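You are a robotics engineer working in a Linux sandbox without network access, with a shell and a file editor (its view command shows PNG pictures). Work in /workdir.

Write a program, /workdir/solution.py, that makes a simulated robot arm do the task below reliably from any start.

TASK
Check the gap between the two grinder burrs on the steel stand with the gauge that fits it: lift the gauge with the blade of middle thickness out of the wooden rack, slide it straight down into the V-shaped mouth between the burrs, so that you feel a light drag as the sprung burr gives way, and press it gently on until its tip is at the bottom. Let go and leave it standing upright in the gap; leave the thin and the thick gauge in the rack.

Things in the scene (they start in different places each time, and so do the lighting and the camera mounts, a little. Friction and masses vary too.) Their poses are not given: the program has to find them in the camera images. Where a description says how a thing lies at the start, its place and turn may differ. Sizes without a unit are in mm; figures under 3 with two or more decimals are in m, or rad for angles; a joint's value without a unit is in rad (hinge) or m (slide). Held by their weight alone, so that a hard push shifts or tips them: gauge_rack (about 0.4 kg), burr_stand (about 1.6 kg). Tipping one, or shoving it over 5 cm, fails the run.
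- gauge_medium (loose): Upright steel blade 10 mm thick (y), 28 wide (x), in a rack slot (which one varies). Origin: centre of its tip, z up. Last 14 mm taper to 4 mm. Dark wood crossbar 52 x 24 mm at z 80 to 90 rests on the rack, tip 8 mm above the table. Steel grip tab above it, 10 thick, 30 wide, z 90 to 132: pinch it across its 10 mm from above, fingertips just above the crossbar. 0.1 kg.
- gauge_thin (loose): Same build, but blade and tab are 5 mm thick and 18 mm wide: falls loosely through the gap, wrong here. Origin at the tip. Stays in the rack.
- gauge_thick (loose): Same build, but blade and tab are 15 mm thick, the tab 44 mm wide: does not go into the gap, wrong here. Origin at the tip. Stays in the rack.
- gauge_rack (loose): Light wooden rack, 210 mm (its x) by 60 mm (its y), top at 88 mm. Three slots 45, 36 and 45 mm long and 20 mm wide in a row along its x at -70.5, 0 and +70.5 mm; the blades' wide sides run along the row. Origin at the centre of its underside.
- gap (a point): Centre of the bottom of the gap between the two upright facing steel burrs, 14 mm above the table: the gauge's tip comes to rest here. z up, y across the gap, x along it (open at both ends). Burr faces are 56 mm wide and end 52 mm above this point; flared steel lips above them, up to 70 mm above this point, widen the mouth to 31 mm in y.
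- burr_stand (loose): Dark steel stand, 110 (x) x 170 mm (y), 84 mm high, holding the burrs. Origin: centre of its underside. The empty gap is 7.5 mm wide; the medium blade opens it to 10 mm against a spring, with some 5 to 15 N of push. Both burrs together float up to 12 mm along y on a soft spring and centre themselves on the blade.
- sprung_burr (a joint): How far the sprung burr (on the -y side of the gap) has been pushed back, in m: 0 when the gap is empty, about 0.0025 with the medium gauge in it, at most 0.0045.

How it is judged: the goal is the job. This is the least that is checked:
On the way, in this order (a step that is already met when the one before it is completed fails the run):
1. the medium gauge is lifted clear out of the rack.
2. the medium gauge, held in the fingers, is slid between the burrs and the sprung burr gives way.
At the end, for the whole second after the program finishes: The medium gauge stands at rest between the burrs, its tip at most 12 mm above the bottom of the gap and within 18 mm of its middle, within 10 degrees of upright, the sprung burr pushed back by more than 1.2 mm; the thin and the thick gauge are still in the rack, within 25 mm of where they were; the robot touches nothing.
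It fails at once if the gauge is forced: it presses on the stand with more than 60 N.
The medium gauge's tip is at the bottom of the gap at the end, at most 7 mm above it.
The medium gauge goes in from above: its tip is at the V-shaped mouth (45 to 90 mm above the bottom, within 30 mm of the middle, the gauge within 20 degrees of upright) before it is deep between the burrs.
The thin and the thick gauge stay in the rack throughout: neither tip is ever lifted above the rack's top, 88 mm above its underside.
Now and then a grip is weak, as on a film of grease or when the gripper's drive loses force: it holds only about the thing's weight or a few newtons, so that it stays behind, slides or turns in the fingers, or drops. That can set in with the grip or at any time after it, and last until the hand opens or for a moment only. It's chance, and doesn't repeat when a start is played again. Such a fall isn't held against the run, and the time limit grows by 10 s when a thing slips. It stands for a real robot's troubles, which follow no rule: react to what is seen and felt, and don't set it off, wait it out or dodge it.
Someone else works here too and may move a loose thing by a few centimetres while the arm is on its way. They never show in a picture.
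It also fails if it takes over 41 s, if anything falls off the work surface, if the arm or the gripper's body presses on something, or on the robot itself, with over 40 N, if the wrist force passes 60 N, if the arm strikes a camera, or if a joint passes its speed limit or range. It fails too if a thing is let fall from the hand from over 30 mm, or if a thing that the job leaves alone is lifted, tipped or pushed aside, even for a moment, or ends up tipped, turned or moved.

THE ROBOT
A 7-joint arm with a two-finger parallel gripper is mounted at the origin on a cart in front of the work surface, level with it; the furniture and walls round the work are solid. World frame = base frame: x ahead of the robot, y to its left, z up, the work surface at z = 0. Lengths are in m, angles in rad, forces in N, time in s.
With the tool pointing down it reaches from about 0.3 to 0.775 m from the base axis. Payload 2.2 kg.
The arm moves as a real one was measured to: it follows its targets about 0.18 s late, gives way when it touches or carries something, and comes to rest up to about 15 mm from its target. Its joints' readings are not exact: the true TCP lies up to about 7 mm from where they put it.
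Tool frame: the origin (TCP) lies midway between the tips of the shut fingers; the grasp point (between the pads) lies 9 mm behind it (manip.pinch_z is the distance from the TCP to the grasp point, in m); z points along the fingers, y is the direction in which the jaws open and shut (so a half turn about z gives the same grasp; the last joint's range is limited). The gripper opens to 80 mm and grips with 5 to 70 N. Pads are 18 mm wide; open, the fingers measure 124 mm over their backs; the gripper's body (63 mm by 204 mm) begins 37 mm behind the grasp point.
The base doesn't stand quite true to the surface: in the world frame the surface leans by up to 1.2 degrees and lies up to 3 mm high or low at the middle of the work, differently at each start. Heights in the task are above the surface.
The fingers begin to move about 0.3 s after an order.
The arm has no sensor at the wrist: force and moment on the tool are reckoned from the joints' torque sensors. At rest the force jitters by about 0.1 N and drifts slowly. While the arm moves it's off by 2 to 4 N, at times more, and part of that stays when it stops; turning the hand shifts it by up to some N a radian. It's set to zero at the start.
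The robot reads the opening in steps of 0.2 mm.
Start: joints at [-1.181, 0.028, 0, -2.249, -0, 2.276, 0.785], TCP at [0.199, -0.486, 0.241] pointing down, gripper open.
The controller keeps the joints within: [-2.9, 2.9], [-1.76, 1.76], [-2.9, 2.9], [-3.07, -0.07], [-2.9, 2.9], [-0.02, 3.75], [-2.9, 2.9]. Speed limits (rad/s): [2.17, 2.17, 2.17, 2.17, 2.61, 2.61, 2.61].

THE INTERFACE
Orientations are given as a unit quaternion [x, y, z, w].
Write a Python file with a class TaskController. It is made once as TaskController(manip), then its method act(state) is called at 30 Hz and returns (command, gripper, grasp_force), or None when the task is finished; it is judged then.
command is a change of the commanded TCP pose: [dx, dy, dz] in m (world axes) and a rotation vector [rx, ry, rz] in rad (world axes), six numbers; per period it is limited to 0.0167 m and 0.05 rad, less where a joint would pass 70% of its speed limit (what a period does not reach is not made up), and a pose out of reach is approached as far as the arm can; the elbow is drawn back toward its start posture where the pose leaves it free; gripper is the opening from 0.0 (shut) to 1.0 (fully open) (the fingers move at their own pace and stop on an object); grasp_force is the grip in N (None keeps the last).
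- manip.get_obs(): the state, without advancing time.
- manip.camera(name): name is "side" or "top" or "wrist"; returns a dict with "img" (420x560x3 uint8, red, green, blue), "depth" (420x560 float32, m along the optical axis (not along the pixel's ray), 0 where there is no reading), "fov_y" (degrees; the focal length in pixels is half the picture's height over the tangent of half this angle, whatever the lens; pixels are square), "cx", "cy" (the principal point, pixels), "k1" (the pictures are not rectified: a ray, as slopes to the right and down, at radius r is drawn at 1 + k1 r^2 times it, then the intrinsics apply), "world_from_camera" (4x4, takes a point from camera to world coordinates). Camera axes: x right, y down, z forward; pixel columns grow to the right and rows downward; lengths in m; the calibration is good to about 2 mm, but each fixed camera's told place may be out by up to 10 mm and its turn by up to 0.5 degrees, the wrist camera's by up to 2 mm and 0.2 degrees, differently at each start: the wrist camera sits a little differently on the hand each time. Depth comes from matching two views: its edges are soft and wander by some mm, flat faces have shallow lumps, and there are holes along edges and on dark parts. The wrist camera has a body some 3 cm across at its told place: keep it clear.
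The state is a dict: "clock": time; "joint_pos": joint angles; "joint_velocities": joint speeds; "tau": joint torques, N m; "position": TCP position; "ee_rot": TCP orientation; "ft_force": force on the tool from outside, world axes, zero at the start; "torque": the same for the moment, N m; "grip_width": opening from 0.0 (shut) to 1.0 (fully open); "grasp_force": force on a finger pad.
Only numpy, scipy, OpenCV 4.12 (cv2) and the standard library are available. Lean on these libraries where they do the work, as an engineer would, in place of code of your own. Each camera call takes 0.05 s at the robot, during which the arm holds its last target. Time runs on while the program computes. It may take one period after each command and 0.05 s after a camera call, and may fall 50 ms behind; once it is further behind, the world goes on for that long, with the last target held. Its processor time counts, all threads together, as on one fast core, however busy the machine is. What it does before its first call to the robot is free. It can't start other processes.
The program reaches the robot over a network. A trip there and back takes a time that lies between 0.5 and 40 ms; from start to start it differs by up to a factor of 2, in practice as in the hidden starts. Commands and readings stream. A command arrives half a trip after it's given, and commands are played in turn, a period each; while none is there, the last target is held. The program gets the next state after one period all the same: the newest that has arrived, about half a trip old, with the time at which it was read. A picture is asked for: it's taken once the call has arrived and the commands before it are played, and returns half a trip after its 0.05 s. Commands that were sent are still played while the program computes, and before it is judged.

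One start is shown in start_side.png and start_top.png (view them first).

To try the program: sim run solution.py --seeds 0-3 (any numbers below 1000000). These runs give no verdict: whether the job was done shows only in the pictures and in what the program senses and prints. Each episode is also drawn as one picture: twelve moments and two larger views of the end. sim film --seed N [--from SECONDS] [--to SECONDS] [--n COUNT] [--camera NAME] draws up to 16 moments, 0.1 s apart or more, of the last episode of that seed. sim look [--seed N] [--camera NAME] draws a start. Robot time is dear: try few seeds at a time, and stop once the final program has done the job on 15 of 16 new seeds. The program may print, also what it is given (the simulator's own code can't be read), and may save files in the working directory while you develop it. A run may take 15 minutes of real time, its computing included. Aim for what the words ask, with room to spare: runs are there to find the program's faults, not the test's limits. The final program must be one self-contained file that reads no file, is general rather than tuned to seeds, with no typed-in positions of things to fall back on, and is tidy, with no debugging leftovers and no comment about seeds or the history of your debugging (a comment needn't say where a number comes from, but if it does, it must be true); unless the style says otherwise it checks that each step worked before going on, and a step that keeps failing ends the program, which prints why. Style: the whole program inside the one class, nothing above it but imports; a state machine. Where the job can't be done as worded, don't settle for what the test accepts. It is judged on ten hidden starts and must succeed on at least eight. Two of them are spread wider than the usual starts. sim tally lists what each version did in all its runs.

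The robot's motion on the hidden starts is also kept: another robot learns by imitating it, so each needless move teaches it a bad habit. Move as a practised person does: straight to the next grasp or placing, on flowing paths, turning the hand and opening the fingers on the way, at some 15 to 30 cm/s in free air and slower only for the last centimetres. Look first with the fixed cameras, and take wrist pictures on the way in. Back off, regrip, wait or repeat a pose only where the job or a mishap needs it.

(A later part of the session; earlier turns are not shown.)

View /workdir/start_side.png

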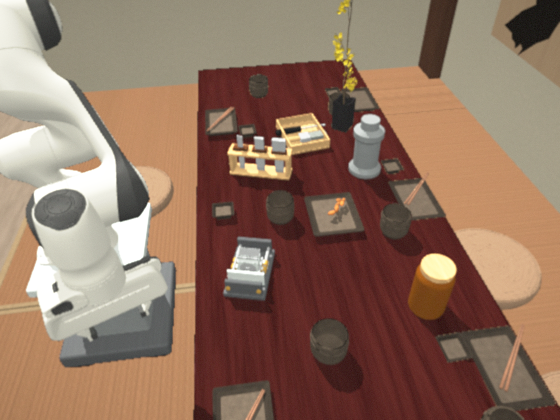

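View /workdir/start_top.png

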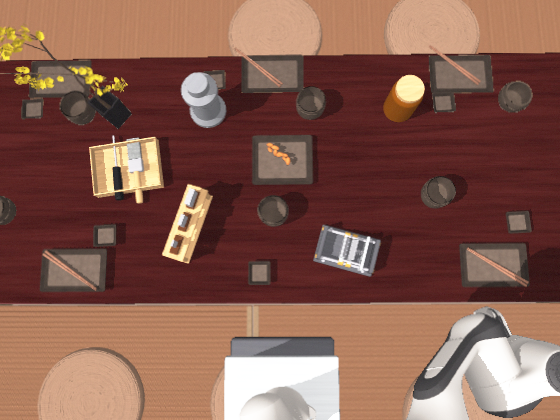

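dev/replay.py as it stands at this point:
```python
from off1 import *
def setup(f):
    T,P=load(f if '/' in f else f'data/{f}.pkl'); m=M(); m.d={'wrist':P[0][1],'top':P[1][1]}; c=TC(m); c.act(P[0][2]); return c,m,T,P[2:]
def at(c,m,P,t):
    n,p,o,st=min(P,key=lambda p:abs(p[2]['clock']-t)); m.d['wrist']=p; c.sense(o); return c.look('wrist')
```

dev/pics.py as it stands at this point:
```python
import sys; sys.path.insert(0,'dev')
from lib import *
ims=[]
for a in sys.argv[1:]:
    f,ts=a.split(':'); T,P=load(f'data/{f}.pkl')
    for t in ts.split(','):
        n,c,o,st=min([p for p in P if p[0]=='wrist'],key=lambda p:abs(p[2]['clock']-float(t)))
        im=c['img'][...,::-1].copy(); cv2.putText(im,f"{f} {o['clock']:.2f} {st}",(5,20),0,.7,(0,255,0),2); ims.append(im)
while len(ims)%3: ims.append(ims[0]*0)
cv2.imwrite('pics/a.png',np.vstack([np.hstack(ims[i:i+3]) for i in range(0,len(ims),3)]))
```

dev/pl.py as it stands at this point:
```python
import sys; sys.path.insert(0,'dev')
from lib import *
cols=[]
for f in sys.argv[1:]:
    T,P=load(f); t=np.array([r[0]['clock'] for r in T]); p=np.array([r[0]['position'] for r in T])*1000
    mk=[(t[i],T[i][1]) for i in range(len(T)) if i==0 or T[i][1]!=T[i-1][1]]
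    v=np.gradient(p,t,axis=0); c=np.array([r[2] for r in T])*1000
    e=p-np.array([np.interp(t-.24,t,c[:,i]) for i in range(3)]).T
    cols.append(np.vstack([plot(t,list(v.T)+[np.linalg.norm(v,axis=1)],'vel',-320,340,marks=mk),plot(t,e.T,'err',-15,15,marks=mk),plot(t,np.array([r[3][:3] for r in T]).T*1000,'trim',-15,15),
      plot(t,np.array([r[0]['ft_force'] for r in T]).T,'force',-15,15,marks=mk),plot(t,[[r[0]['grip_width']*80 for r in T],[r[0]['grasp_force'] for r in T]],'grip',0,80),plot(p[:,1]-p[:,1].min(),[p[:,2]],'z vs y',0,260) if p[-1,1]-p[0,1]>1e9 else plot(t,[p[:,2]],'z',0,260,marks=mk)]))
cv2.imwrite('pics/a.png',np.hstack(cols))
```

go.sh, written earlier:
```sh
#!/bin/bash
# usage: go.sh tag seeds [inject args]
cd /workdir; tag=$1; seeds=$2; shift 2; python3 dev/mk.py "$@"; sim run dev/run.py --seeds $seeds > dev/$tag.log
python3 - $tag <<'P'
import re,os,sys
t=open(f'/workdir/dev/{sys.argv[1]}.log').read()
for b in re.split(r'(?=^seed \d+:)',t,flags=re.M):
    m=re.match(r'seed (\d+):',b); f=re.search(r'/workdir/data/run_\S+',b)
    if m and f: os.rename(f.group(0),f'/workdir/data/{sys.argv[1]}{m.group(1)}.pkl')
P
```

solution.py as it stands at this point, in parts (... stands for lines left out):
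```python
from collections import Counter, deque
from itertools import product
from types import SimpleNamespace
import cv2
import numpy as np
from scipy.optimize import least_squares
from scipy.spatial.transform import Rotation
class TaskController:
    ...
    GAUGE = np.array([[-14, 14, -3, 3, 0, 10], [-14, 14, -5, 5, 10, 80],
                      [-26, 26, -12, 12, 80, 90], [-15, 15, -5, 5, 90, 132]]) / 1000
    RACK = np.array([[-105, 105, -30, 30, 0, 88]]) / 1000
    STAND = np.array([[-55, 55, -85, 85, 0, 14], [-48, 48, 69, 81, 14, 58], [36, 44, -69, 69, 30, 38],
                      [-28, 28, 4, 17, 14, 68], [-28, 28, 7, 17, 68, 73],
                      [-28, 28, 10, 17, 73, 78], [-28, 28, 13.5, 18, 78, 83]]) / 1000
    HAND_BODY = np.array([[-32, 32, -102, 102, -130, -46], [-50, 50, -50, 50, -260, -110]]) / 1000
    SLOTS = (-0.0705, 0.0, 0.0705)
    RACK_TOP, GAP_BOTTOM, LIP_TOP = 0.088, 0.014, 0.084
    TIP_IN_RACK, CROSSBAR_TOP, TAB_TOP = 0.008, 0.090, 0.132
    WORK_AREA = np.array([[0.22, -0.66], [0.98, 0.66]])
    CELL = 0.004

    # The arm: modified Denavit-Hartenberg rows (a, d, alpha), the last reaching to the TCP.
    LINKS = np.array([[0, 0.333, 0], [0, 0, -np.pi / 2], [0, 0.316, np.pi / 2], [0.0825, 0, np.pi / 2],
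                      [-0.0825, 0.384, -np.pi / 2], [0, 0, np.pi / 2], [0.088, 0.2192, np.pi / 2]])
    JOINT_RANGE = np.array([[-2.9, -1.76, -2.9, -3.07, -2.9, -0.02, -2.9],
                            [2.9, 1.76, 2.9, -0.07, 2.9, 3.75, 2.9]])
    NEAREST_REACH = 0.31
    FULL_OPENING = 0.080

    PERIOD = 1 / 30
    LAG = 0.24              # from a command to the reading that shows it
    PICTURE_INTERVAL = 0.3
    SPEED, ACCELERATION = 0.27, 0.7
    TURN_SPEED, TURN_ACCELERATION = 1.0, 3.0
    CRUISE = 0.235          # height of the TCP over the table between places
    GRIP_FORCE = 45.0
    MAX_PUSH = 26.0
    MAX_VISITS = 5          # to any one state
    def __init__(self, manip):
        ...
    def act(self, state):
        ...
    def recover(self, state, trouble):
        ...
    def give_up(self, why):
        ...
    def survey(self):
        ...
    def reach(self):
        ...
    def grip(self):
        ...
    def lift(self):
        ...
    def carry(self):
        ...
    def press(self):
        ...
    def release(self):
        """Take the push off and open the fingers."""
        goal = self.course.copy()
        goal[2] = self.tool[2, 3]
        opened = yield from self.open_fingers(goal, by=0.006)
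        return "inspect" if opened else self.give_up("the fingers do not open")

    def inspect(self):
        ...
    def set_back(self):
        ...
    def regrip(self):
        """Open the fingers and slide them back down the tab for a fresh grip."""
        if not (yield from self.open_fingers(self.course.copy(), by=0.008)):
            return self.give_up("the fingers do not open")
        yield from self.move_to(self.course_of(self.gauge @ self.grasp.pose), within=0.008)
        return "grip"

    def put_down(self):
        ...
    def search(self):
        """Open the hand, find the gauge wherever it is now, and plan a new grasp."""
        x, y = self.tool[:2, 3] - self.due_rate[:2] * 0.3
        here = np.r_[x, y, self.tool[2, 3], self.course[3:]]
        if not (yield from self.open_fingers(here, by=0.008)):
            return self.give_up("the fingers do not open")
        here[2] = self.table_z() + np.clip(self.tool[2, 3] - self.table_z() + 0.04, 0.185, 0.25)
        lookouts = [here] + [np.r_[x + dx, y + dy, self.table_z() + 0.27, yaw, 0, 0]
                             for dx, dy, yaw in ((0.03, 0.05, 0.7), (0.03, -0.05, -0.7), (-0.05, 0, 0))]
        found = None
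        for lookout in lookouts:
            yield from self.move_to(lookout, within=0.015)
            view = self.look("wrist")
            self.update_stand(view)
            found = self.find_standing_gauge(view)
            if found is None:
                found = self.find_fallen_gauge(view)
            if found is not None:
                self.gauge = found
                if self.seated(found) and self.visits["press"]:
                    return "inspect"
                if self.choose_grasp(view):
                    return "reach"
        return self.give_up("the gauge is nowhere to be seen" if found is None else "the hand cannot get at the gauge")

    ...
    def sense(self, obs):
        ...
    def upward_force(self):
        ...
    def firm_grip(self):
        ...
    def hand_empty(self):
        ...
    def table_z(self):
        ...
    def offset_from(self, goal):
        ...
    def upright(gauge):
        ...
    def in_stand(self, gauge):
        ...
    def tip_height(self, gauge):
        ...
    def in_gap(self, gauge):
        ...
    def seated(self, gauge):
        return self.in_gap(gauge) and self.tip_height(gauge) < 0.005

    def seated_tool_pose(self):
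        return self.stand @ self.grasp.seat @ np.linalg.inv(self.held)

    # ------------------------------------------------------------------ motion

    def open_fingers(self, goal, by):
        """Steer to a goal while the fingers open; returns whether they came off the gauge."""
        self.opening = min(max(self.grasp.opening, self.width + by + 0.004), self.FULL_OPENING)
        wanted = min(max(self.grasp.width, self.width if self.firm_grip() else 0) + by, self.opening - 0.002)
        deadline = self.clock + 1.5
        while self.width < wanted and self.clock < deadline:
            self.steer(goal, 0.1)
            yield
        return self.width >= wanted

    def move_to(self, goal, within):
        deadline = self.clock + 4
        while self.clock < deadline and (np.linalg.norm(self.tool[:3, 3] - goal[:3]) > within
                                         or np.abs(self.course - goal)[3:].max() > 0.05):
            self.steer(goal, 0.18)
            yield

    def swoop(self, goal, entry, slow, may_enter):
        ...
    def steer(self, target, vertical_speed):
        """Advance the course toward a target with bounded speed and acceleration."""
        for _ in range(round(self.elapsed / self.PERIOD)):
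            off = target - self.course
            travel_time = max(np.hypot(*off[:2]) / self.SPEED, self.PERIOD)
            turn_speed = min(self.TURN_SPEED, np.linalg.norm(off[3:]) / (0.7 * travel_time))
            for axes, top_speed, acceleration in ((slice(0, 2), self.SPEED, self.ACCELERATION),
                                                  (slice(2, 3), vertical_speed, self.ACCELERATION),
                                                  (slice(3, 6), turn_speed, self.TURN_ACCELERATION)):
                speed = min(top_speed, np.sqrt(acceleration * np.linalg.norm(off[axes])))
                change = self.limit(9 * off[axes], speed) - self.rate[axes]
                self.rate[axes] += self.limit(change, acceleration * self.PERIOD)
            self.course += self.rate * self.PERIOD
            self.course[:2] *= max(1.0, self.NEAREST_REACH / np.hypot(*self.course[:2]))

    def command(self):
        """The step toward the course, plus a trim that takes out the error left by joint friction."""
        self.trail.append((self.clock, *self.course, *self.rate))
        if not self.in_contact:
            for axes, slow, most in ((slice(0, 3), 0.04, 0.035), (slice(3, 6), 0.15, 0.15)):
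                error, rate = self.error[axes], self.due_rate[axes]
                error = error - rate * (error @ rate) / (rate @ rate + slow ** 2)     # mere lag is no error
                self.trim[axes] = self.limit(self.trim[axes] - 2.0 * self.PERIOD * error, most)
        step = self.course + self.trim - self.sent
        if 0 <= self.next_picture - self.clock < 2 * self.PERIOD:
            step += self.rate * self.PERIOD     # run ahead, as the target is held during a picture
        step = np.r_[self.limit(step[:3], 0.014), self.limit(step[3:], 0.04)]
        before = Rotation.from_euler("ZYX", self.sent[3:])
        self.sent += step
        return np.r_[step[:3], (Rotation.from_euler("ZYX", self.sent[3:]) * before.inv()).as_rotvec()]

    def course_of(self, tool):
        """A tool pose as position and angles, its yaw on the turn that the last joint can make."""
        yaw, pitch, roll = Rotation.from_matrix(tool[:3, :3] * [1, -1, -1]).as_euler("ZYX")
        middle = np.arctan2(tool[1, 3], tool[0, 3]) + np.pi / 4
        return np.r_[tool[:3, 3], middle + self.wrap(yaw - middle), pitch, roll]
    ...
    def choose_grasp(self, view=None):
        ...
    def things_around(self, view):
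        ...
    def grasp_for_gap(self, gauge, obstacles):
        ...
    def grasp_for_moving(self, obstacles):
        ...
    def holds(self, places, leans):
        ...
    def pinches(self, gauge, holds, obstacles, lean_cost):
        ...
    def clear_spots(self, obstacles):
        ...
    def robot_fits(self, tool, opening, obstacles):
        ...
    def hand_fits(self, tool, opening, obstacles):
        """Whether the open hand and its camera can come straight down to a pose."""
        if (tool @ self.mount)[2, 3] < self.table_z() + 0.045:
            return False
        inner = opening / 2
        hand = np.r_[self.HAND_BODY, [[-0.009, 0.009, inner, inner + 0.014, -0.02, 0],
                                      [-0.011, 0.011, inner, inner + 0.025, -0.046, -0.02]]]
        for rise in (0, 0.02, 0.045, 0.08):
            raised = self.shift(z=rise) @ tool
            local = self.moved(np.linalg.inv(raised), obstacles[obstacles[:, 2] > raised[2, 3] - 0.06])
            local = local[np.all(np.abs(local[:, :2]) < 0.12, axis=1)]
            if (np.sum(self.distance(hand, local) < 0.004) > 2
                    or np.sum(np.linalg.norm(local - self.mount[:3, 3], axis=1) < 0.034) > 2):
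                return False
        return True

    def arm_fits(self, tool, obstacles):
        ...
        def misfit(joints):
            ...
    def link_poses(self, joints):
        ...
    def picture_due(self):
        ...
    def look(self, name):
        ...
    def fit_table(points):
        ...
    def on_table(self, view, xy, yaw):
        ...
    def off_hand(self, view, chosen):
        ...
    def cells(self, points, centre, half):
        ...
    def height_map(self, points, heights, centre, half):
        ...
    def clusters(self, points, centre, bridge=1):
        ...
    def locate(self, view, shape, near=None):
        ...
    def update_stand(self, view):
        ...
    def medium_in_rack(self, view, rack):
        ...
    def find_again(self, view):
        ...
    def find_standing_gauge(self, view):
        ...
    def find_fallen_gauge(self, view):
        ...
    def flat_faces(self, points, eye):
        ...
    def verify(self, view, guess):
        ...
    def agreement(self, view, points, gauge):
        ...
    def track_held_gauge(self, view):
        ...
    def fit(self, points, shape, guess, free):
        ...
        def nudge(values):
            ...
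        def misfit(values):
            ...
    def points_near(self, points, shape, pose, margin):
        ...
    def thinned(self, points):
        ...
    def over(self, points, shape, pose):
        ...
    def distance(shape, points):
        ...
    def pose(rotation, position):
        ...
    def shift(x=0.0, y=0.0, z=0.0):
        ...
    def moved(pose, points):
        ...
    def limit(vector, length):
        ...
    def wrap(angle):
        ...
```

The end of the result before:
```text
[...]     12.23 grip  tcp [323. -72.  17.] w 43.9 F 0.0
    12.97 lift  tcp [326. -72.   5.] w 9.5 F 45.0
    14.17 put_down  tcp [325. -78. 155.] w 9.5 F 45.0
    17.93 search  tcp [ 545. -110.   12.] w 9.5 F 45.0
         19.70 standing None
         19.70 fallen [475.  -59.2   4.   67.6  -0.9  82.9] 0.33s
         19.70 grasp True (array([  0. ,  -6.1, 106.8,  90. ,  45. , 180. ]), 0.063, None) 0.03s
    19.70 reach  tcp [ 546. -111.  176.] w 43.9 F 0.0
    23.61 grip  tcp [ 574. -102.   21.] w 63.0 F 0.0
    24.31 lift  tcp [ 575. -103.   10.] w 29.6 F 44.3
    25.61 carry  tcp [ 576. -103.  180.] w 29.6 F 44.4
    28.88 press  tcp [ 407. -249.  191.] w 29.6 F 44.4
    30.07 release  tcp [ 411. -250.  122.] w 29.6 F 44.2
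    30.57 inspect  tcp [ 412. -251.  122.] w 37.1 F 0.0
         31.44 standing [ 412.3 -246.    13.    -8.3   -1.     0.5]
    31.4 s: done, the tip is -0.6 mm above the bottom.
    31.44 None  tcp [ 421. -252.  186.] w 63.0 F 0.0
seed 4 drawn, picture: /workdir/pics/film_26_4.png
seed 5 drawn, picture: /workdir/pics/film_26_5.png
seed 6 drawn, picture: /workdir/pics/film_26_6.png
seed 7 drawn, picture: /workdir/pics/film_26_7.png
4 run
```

```bash
cd /workdir/dev; cat > t6.py <<'E'
from replay import *
np.set_printoptions(precision=2,suppress=True,linewidth=220)
for f,a,b in (('b6',8.6,17),('b4',14.4,23)):
    T,P=load(f'data/{f}.pkl')
    for r in T[::12]:
        if a<r[0]['clock']<b: print(f,round(r[0]['clock'],1),'q',r[0]['joint_pos'],'qd',np.abs(r[0]['joint_velocities']).max().round(2),'course',r[2],'trim',r[3],'tcp',r[0]['position'])
c,m,T,P=setup('b6'); v=at(c,m,P,8.7); c.update_stand(v); c.gauge=c.find_fallen_gauge(v)
import solution
o=solution.least_squares
def ls(*a,**k):
    r=o(*a,**k); print('IK',r.x); return r
solution.least_squares=ls; c.choose_grasp(v)
E
python3 t6.py; cd ..; python3 dev/pics.py b4:8.59,14.46,25.61
```

View /workdir/pics/a.png

```text
b6 8.6 q [-0.06 -0.16  0.01 -2.41  0.    2.22  0.75] qd 0.27 course [ 0.46 -0.    0.26 -0.02  0.01 -0.  ] trim [-0.01 -0.    0.   -0.01 -0.01 -0.01] tcp [ 0.46 -0.02  0.26]
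b6 9.5 q [-0.04 -0.21 -0.01 -2.51 -0.    2.34  0.7 ] qd 1.06 course [ 0.44 -0.08  0.24  0.28 -0.18 -0.  ] trim [-0.01 -0.    0.   -0.01 -0.01 -0.01] tcp [ 0.45 -0.02  0.25]
b6 10.0 q [-0.01 -0.28 -0.3  -2.66  0.15  2.58 -0.03] qd 1.17 course [ 0.43 -0.13  0.23  0.73 -0.46 -0.01] trim [-0.01 -0.    0.   -0.01 -0.01 -0.  ] tcp [ 0.43 -0.12  0.24]
b6 10.5 q [ 0.25 -0.28 -0.65 -2.68  0.53  2.56 -0.79] qd 1.55 course [ 0.43 -0.13  0.19  1.04 -0.66  0.01] trim [-0.01 -0.01  0.   -0.   -0.01 -0.02] tcp [ 0.42 -0.12  0.22]
b6 11.0 q [ 0.33 -0.2  -0.76 -2.65  0.75  2.52 -1.12] qd 0.37 course [ 0.42 -0.13  0.18  1.02 -0.66  0.01] trim [-0.   -0.02 -0.    0.08 -0.04 -0.05] tcp [ 0.42 -0.12  0.19]
b6 11.6 q [ 0.28 -0.04 -0.75 -2.56  0.9   2.34 -1.38] qd 0.46 course [ 0.43 -0.13  0.14  1.06 -0.66  0.02] trim [ 0.   -0.02 -0.01  0.12 -0.07 -0.05] tcp [ 0.43 -0.13  0.18]
b6 12.0 q [ 0.16  0.2  -0.62 -2.51  1.14  2.32 -1.62] qd 0.55 course [ 0.42 -0.13  0.07  1.05 -0.66  0.01] trim [ 0.   -0.02 -0.01  0.13 -0.07 -0.05] tcp [ 0.42 -0.13  0.11]
b6 12.6 q [ 0.02  0.33 -0.47 -2.47  1.26  2.33 -1.74] qd 0.16 course [ 0.42 -0.13  0.06  1.05 -0.66  0.02] trim [ 0.   -0.02 -0.01  0.12 -0.07 -0.05] tcp [ 0.42 -0.13  0.06]
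b6 13.0 q [-0.06  0.33 -0.38 -2.46  1.26  2.35 -1.74] qd 0.2 course [ 0.42 -0.13  0.06  1.05 -0.66  0.02] trim [ 0.   -0.02 -0.01  0.13 -0.06 -0.05] tcp [ 0.43 -0.13  0.06]
b6 13.6 q [-0.15  0.33 -0.3  -2.46  1.24  2.37 -1.75] qd 0.17 course [ 0.42 -0.13  0.05  1.06 -0.66  0.01] trim [-0.   -0.02 -0.01  0.13 -0.06 -0.05] tcp [ 0.43 -0.13  0.06]
b6 14.0 q [-0.22  0.34 -0.22 -2.46  1.24  2.4  -1.76] qd 0.16 course [ 0.42 -0.13  0.05  1.05 -0.66  0.02] trim [-0.   -0.02 -0.01  0.13 -0.06 -0.05] tcp [ 0.42 -0.13  0.05]
b6 14.4 q [-0.28  0.34 -0.16 -2.46  1.24  2.42 -1.76] qd 0.14 course [ 0.42 -0.13  0.05  1.05 -0.66  0.02] trim [-0.   -0.02 -0.01  0.13 -0.06 -0.05] tcp [ 0.42 -0.13  0.05]
b6 14.8 q [-0.33  0.34 -0.11 -2.46  1.23  2.43 -1.76] qd 0.13 course [ 0.42 -0.13  0.04  1.05 -0.66  0.02] trim [-0.   -0.02 -0.01  0.13 -0.06 -0.05] tcp [ 0.42 -0.13  0.05]
b6 15.2 q [-0.38  0.34 -0.06 -2.46  1.22  2.45 -1.76] qd 0.11 course [ 0.42 -0.13  0.04  1.05 -0.66  0.02] trim [-0.   -0.02 -0.01  0.13 -0.06 -0.04] tcp [ 0.42 -0.13  0.05]
b6 15.6 q [-0.42  0.35 -0.02 -2.46  1.22  2.46 -1.76] qd 0.1 course [ 0.42 -0.13  0.04  1.05 -0.66  0.02] trim [-0.   -0.02 -0.01  0.13 -0.06 -0.04] tcp [ 0.42 -0.13  0.04]
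b6 16.0 q [-0.46  0.35  0.02 -2.46  1.21  2.47 -1.76] qd 0.09 course [ 0.42 -0.13  0.04  1.05 -0.66  0.02] trim [-0.   -0.02 -0.01  0.13 -0.06 -0.04] tcp [ 0.42 -0.13  0.04]
b6 16.4 q [-0.49  0.37  0.05 -2.45  1.2   2.48 -1.76] qd 0.07 course [ 0.42 -0.13  0.04  1.05 -0.66  0.02] trim [-0.   -0.02 -0.02  0.13 -0.06 -0.05] tcp [ 0.42 -0.13  0.04]
b6 16.8 q [-0.52  0.37  0.08 -2.45  1.19  2.49 -1.76] qd 0.07 course [ 0.42 -0.13  0.04  1.05 -0.66  0.02] trim [-0.   -0.02 -0.01  0.13 -0.06 -0.05] tcp [ 0.42 -0.13  0.04]
b4 14.4 q [-0.01 -0.48  0.01 -2.67 -0.    2.19  1.02] qd 0.73 course [ 0.37  0.    0.28 -0.05  0.   -0.  ] trim [-0.01 -0.01  0.   -0.01 -0.01  0.01] tcp [0.38 0.   0.28]
b4 15.5 q [ 0.02 -0.47 -0.05 -2.69 -0.01  2.25  0.84] qd 0.44 course [ 0.43 -0.04  0.26 -0.19 -0.06  0.02] trim [-0.01 -0.   -0.    0.02 -0.01  0.  ] tcp [ 0.38 -0.01  0.27]
b4 16.0 q [-0.08 -0.21 -0.09 -2.53 -0.01  2.46  1.02] qd 0.6 course [ 0.49 -0.09  0.25 -0.71 -0.19  0.05] trim [-0.    0.   -0.    0.01  0.01 -0.01] tcp [ 0.46 -0.08  0.25]
b4 16.6 q [-0.14 -0.11 -0.03 -2.49 -0.22  2.58  1.66] qd 1.59 course [ 0.5  -0.1   0.23 -1.22 -0.33  0.09] trim [ 0.    0.   -0.    0.01  0.   -0.  ] tcp [ 0.49 -0.09  0.24]
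b4 17.0 q [-0.19 -0.06  0.04 -2.49 -0.53  2.59  2.32] qd 1.34 course [ 0.5  -0.09  0.2  -1.6  -0.43  0.12] trim [ 0.   -0.   -0.    0.01  0.    0.01] tcp [ 0.49 -0.09  0.22]
b4 17.6 q [-0.1   0.06 -0.01 -2.44 -0.73  2.53  2.84] qd 0.57 course [ 0.5  -0.09  0.13 -1.68 -0.44  0.12] trim [ 0.01 -0.   -0.   -0.01 -0.01  0.02] tcp [ 0.49 -0.09  0.18]
b4 18.0 q [ 0.37  0.15 -0.49 -2.43 -0.71  2.6   2.88] qd 1.03 course [ 0.5  -0.09  0.07 -1.67 -0.44  0.12] trim [ 0.01 -0.   -0.   -0.06 -0.02  0.03] tcp [ 0.5  -0.09  0.15]
b4 18.5 q [ 0.63  0.37 -0.72 -2.43 -0.56  2.76  2.88] qd 0.31 course [ 0.5  -0.09  0.02 -1.67 -0.44  0.12] trim [ 0.01 -0.   -0.01 -0.09 -0.04  0.04] tcp [ 0.5  -0.09  0.09]
b4 19.1 q [ 0.63  0.51 -0.72 -2.41 -0.48  2.85  2.88] qd 0.12 course [ 0.5  -0.09  0.01 -1.67 -0.45  0.11] trim [ 0.01 -0.   -0.02 -0.09 -0.04  0.04] tcp [ 0.5  -0.09  0.05]
b4 19.5 q [ 0.63  0.56 -0.71 -2.4  -0.45  2.89  2.88] qd 0.11 course [ 0.5  -0.09  0.01 -1.67 -0.45  0.11] trim [ 0.01 -0.   -0.03 -0.09 -0.03  0.04] tcp [ 0.5  -0.09  0.04]
b4 19.9 q [ 0.63  0.57 -0.71 -2.4  -0.44  2.9   2.88] qd 0.0 course [ 0.5  -0.09  0.01 -1.67 -0.45  0.11] trim [ 0.    0.   -0.03 -0.09 -0.03  0.04] tcp [ 0.5  -0.09  0.03]
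b4 20.3 q [ 0.63  0.57 -0.71 -2.4  -0.44  2.9   2.88] qd 0.01 course [ 0.5  -0.09  0.01 -1.67 -0.45  0.11] trim [ 0.    0.   -0.03 -0.1  -0.02  0.04] tcp [ 0.5  -0.09  0.03]
b4 20.7 q [ 0.63  0.57 -0.71 -2.4  -0.44  2.9   2.88] qd 0.0 course [ 0.5  -0.09  0.01 -1.67 -0.45  0.11] trim [ 0.    0.   -0.03 -0.09 -0.02  0.04] tcp [ 0.5  -0.09  0.03]
b4 21.1 q [ 0.63  0.57 -0.71 -2.4  -0.44  2.9   2.88] qd 0.0 course [ 0.5  -0.09  0.01 -1.67 -0.45  0.11] trim [ 0.    0.   -0.03 -0.09 -0.01  0.04] tcp [ 0.5  -0.09  0.03]
b4 21.5 q [ 0.63  0.57 -0.7  -2.4  -0.44  2.9   2.88] qd 0.01 course [ 0.5  -0.09  0.01 -1.67 -0.45  0.11] trim [ 0.   -0.   -0.03 -0.09 -0.01  0.03] tcp [ 0.5  -0.09  0.03]
b4 21.9 q [ 0.63  0.57 -0.7  -2.4  -0.44  2.9   2.88] qd 0.01 course [ 0.5  -0.09  0.01 -1.67 -0.45  0.11] trim [ 0.   -0.   -0.03 -0.09 -0.01  0.03] tcp [ 0.49 -0.09  0.03]
b4 22.3 q [ 0.63  0.57 -0.7  -2.4  -0.44  2.9   2.88] qd 0.0 course [ 0.5  -0.09  0.01 -1.67 -0.45  0.11] trim [ 0.   -0.   -0.03 -0.08 -0.01  0.03] tcp [ 0.49 -0.09  0.03]
b4 22.7 q [ 0.62  0.57 -0.7  -2.4  -0.44  2.9   2.88] qd 0.0 course [ 0.5  -0.09  0.01 -1.67 -0.45  0.11] trim [ 0.   -0.   -0.03 -0.08 -0.01  0.03] tcp [ 0.49 -0.09  0.03]
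IK [-0.67  0.46  0.21 -2.41  1.19  2.51 -1.86]
IK [-0.17  0.49 -0.27 -2.03 -1.12  2.45 -0.2 ]
```

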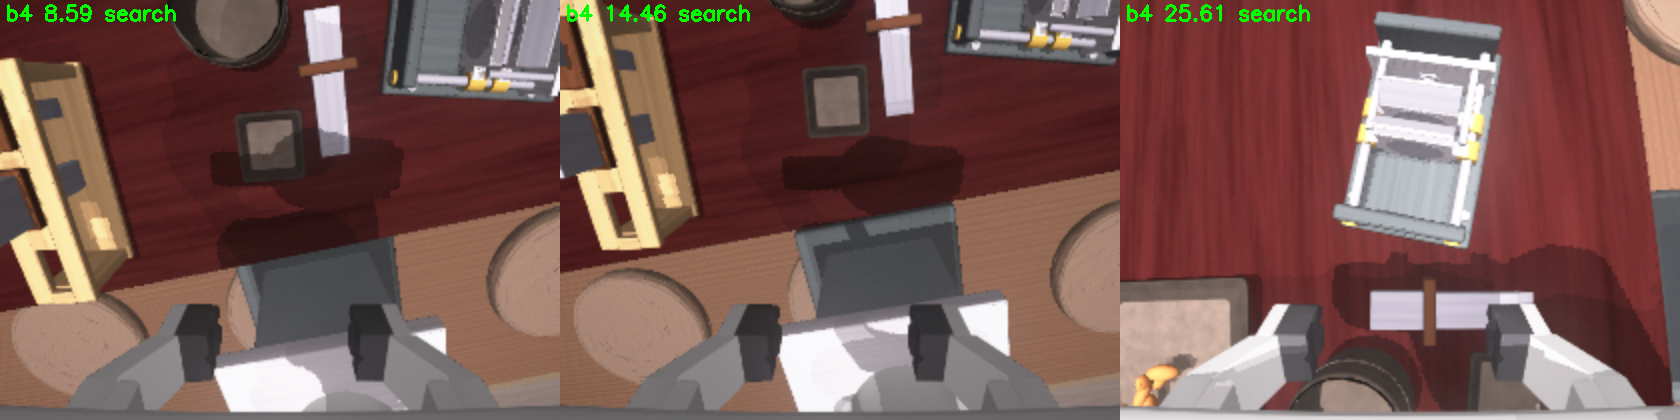

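```bash
cd /workdir; python3 - <<'E'
exec(open('dev/ed.py').read())
rep('''    NEAREST_REACH''','''    JOINT_SPEED = np.array([2.17, 2.17, 2.17, 2.17, 2.61, 2.61, 2.61])
    NEAREST_REACH''')
rep("((slice(0, 3), 0.04, 0.035), (slice(3, 6), 0.15, 0.15))","((slice(0, 3), 0.04, 0.12), (slice(3, 6), 0.15, 0.6))")
rep('''            turn_speed = min(self.TURN_SPEED, np.linalg.norm(off[3:]) / (0.7 * travel_time))
''','''            turn_speed = min(self.top_turn_speed(off[3:]), np.linalg.norm(off[3:]) / (0.7 * travel_time))
''')
rep('''    def command(self):''','''    def top_turn_speed(self, turn):
        """How fast the hand may turn this way with every joint well below its speed limit."""
        links = np.array(self.link_poses(self.obs["joint_pos"]))
        axes, origins = links[:, :3, 2], links[:, :3, 3]
        jacobian = np.c_[np.cross(axes, origins[-1] - origins), axes].T
        spin = self.turn_between(self.course[3:], self.course[3:] + self.limit(turn, 0.001)) / 0.001
        load = np.abs(np.linalg.pinv(jacobian)[:, 3:] @ spin / self.JOINT_SPEED).max()
        return min(self.TURN_SPEED, 0.4 / (load + 1e-6))

    def command(self):''')
rep('''        before = Rotation.from_euler("ZYX", self.sent[3:])
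        self.sent += step
        return np.r_[step[:3], (Rotation.from_euler("ZYX", self.sent[3:]) * before.inv()).as_rotvec()]
''','''        self.sent += step
        return np.r_[step[:3], self.turn_between(self.sent[3:] - step[3:], self.sent[3:])]

    @staticmethod
    def turn_between(before, after):
        """The rotation vector from one yaw, pitch and roll to another."""
        return (Rotation.from_euler("ZYX", after) * Rotation.from_euler("ZYX", before).inv()).as_rotvec()
''')
between('    def open_fingers','    def move_to','''    def open_fingers(self, goal):
        """Steer to a goal while the fingers open; returns whether they came off the gauge."""
        self.opening = self.grasp.opening
        deadline = self.clock + 1.5
        while self.width < self.grasp.width + 0.007 or self.firm_grip():
            if self.clock > deadline:
                return False
            self.steer(goal, 0.1)
            yield
        return True

''')
s=s.replace(", by=0.008)",")").replace(", by=0.006)",")")
rep("self.distance(hand, local) < 0.004","self.distance(hand, local) < 0.003")
save()
E
dev/go.sh c 8-11; cat dev/c.log | grep -v -e ' locate '; python3 dev/pl.py data/c9.pkl data/c11.pkl
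```

View /workdir/pics/a.png

```text
seed 8: ran (10.81 s, 0.17 s of it while the program computed)
  peaks (forces smoothed over 0.04 s; joint_speed as a share of its limit): {'wrist_N': 10.37, 'joint_speed': 0.53}; upsets: ['burr_stand was moved 16 mm at 6.8 s']
  printed:
    /workdir/data/run_1799218591544_1907.pkl
         0.00 grasp True (array([ -0.,   0.,  95.,   0.,   0., 180.]), 0.044000000000000004, None) 0.02s
    0.00 reach  tcp [ 200. -486.  242.] w 80.0 F 0.0
         2.56 standing [505.3  88.3   9.7 -29.   -0.7  -0.8]
         2.88 standing [506.6  89.6  10.3 -29.5  -0.8  -0.6]
         3.18 standing [506.6  91.3  10.3 -30.1  -0.8  -0.4]
    3.78 grip  tcp [506.  91. 119.] w 43.9 F 0.0
    4.48 lift  tcp [507.  92. 105.] w 9.7 F 41.0
         4.88 held [  3.    0.   95.    0.   -0.3 180. ] True
    5.15 carry  tcp [512.  94. 157.] w 9.7 F 45.0
         6.05 held [  3.    0.   95.    0.   -0.4 180. ] True
         6.35 held [  3.1   0.   95.1   0.   -0.3 180. ] True
         6.65 held [  3.    0.   95.    0.   -0.5 180. ] True
    6.98 press  tcp [ 477. -175.  181.] w 9.7 F 45.0
         8.18 held [  3.1   0.   95.1   0.   -1.1 180. ] True
    8.18 release  tcp [ 480. -177.  112.] w 9.7 F 45.0
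    8.68 inspect  tcp [ 480. -178.  112.] w 18.2 F 0.0
         9.44 standing [ 476.8 -179.2   17.1    9.5    0.1   -1.2]
    9.4 s: done, the tip is -0.4 mm above the bottom.
    9.44 None  tcp [ 480. -179.  181.] w 43.9 F 0.0
seed 9: ran (19.86 s, 0.18 s of it while the program computed)
  peaks (forces smoothed over 0.04 s; joint_speed as a share of its limit): {'wrist_N': 9.26, 'joint_speed': 0.35}; upsets: ['burr_stand was moved 22 mm at 9.1 s']
  printed:
    /workdir/data/run_1799218591674_1908.pkl
         0.00 grasp True (array([  0.,   0.,  95.,   0.,   0., 180.]), 0.044000000000000004, None) 0.02s
    0.00 reach  tcp [ 200. -486.  242.] w 80.0 F 0.0
         3.15 standing [652.  156.4   7.6  -3.6  -0.4  -1.2]
         3.47 standing [652.1 157.3   7.7  -3.3  -0.5  -1.1]
         3.77 standing [651.7 158.9   7.7  -3.4  -0.6  -1.1]
    5.56 grip  tcp [654. 162. 103.] w 43.9 F 0.0
    6.29 lift  tcp [650. 161. 103.] w 9.7 F 45.0
         6.66 held [  0.9   0.   95.2   0.    0.2 180. ] True
    6.97 carry  tcp [652. 160. 162.] w 9.7 F 45.0
         8.33 held [  1.1   0.   95.1   0.    0.1 180. ] True
         8.65 held [  1.    0.   95.1   0.   -0.  180. ] True
         8.96 held [  1.1  -0.   95.    0.   -0.1 180. ] True
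    9.31 press  tcp [ 573. -246.  181.] w 9.7 F 45.0
         10.47 held [  1.2  -0.   94.9   0.   -0.4 180. ] True
    10.47 release  tcp [ 579. -248.  112.] w 9.7 F 45.0
    11.02 inspect  tcp [ 579. -248.  112.] w 19.6 F 0.0
         11.82 standing [ 577.5 -252.3   17.9   10.3    0.5   -1.5]
    11.8 s, inspect: the gauge does not stand on the bottom of the gap.
    11.82 search  tcp [ 577. -245.  183.] w 43.9 F 0.0
         12.33 standing [ 578.1 -254.8   18.1   14.3    0.6   -1.5]
         12.33 grasp True (array([  0.,   0.,  95.,   0.,   0., 180.]), 0.044000000000000004, None) 0.02s
    12.33 reach  tcp [ 576. -246.  211.] w 43.9 F 0.0
         12.64 standing [ 578.1 -255.2   18.1   10.6    0.5   -1.6]
         12.95 standing [ 577.6 -252.3   18.     9.7    0.5   -1.6]
         13.26 standing [ 577.8 -253.7   17.8    9.6    0.4   -1.5]
    13.63 grip  tcp [ 580. -254.  126.] w 43.9 F 0.0
    14.37 lift  tcp [ 579. -252.  114.] w 9.7 F 45.0
         14.80 held [  1.2   0.   96.1   0.    0.3 180. ] True
    15.01 carry  tcp [ 579. -252.  156.] w 9.7 F 45.0
         15.24 held [  1.1   0.   96.    0.    0.4 180. ] True
         15.55 held [  1.1   0.   96.    0.    0.4 180. ] True
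         15.86 held [  1.1   0.   96.    0.    0.4 180. ] True
    15.97 press  tcp [ 557. -255.  178.] w 9.7 F 45.0
         17.13 held [  1.1   0.   95.9   0.   -0.1 180. ] True
    17.13 release  tcp [ 562. -255.  114.] w 9.7 F 45.0
    17.68 inspect  tcp [ 562. -255.  114.] w 19.6 F 0.0
         18.48 standing [ 560.9 -259.7   18.     8.1    0.4   -1.5]
    18.5 s: done, the tip is -0.4 mm above the bottom.
    18.48 None  tcp [ 561. -255.  184.] w 43.9 F 0.0
seed 10: ran (12.89 s, 0.17 s of it while the program computed)
  peaks (forces smoothed over 0.04 s; joint_speed as a share of its limit): {'wrist_N': 11.36, 'joint_speed': 0.34}
  printed:
    /workdir/data/run_1799218591553_1909.pkl
         0.00 grasp True (array([  0.,  -0.,  95.,   0.,   0., 180.]), 0.044000000000000004, None) 0.02s
    0.00 reach  tcp [ 200. -486.  242.] w 80.0 F 0.0
         3.43 standing [550.  321.9  12.9  25.   -0.3  -0.1]
         3.76 standing [550.3 322.4  12.9  25.1  -0.4  -0. ]
         4.06 standing [549.3 323.4  13.   25.3  -0.5   0. ]
    4.62 grip  tcp [552. 322. 120.] w 43.9 F 0.0
    5.32 lift  tcp [554. 324. 107.] w 9.7 F 42.4
         5.68 held [  6.8  -0.   94.1   0.   -0.3 180. ] True
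    5.98 carry  tcp [554. 327. 166.] w 9.7 F 44.9
         8.15 held [  6.8  -0.   94.2   0.   -0.3 180. ] True
         8.47 held [  6.7  -0.   94.1   0.   -0.4 180. ] True
         8.78 held [  6.8  -0.   94.1   0.   -0.4 180. ] True
    9.07 press  tcp [ 522. -302.  176.] w 9.7 F 44.9
         10.23 held [  6.8  -0.   94.    0.   -0.9 180. ] True
    10.23 release  tcp [ 527. -304.  109.] w 9.7 F 44.9
    10.73 inspect  tcp [ 528. -304.  109.] w 18.2 F 0.0
         11.53 standing [ 520.  -303.7   14.8  -12.3    0.3   -0.8]
    11.5 s: done, the tip is 0.2 mm above the bottom.
    11.53 None  tcp [ 525. -306.  182.] w 43.9 F 0.0
seed 11: ran (11.78 s, 0.16 s of it while the program computed)
  peaks (forces smoothed over 0.04 s; joint_speed as a share of its limit): {'wrist_N': 13.53, 'joint_speed': 0.36}
  printed:
    /workdir/data/run_1799218591729_1912.pkl
         0.00 grasp True (array([  0.,   0.,  95.,   0.,   0., 180.]), 0.044000000000000004, None) 0.02s
    0.00 reach  tcp [ 200. -486.  242.] w 80.0 F 0.0
         3.01 standing [509.8 224.3   3.3 -11.2  -1.5  -0.8]
         3.31 standing [510.1 225.3   3.9 -12.   -1.6  -0.6]
         3.61 standing [509.8 226.2   3.9 -12.4  -1.6  -0.5]
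         3.91 standing [509.  226.4   3.9 -13.7  -1.6  -0.4]
    4.28 grip  tcp [508. 226. 112.] w 43.9 F 0.0
    5.01 lift  tcp [510. 228.  97.] w 9.7 F 44.8
         5.38 held [  3.7  -0.   92.5   0.   -0.9 180. ] True
    5.67 carry  tcp [512. 230. 152.] w 9.7 F 44.8
         6.97 held [  3.7   0.   92.4   0.   -0.6 180. ] True
         7.28 held [  3.7   0.   92.5   0.   -0.6 180. ] True
         7.58 held [  3.6   0.   92.6   0.   -0.5 180. ] True
         7.88 held [  3.7   0.   92.5   0.   -0.5 180. ] True
    7.97 press  tcp [ 417. -135.  169.] w 9.7 F 44.8
         9.11 held [  3.8  -0.   92.4   0.   -1.3 180. ] True
    9.11 release  tcp [ 421. -140.  104.] w 9.7 F 44.8
    9.61 inspect  tcp [ 421. -140.  104.] w 17.2 F 0.0
         10.41 standing [ 419.3 -143.9   11.6  -15.3   -1.3   -1.1]
    10.4 s: done, the tip is 0.5 mm above the bottom.
    10.41 None  tcp [ 423. -140.  177.] w 43.9 F 0.0
seed 8 drawn, picture: /workdir/pics/film_30_8.png
seed 9 drawn, picture: /workdir/pics/film_30_9.png
seed 10 drawn, picture: /workdir/pics/film_30_10.png
seed 11 drawn, picture: /workdir/pics/film_30_11.png
4 run
```

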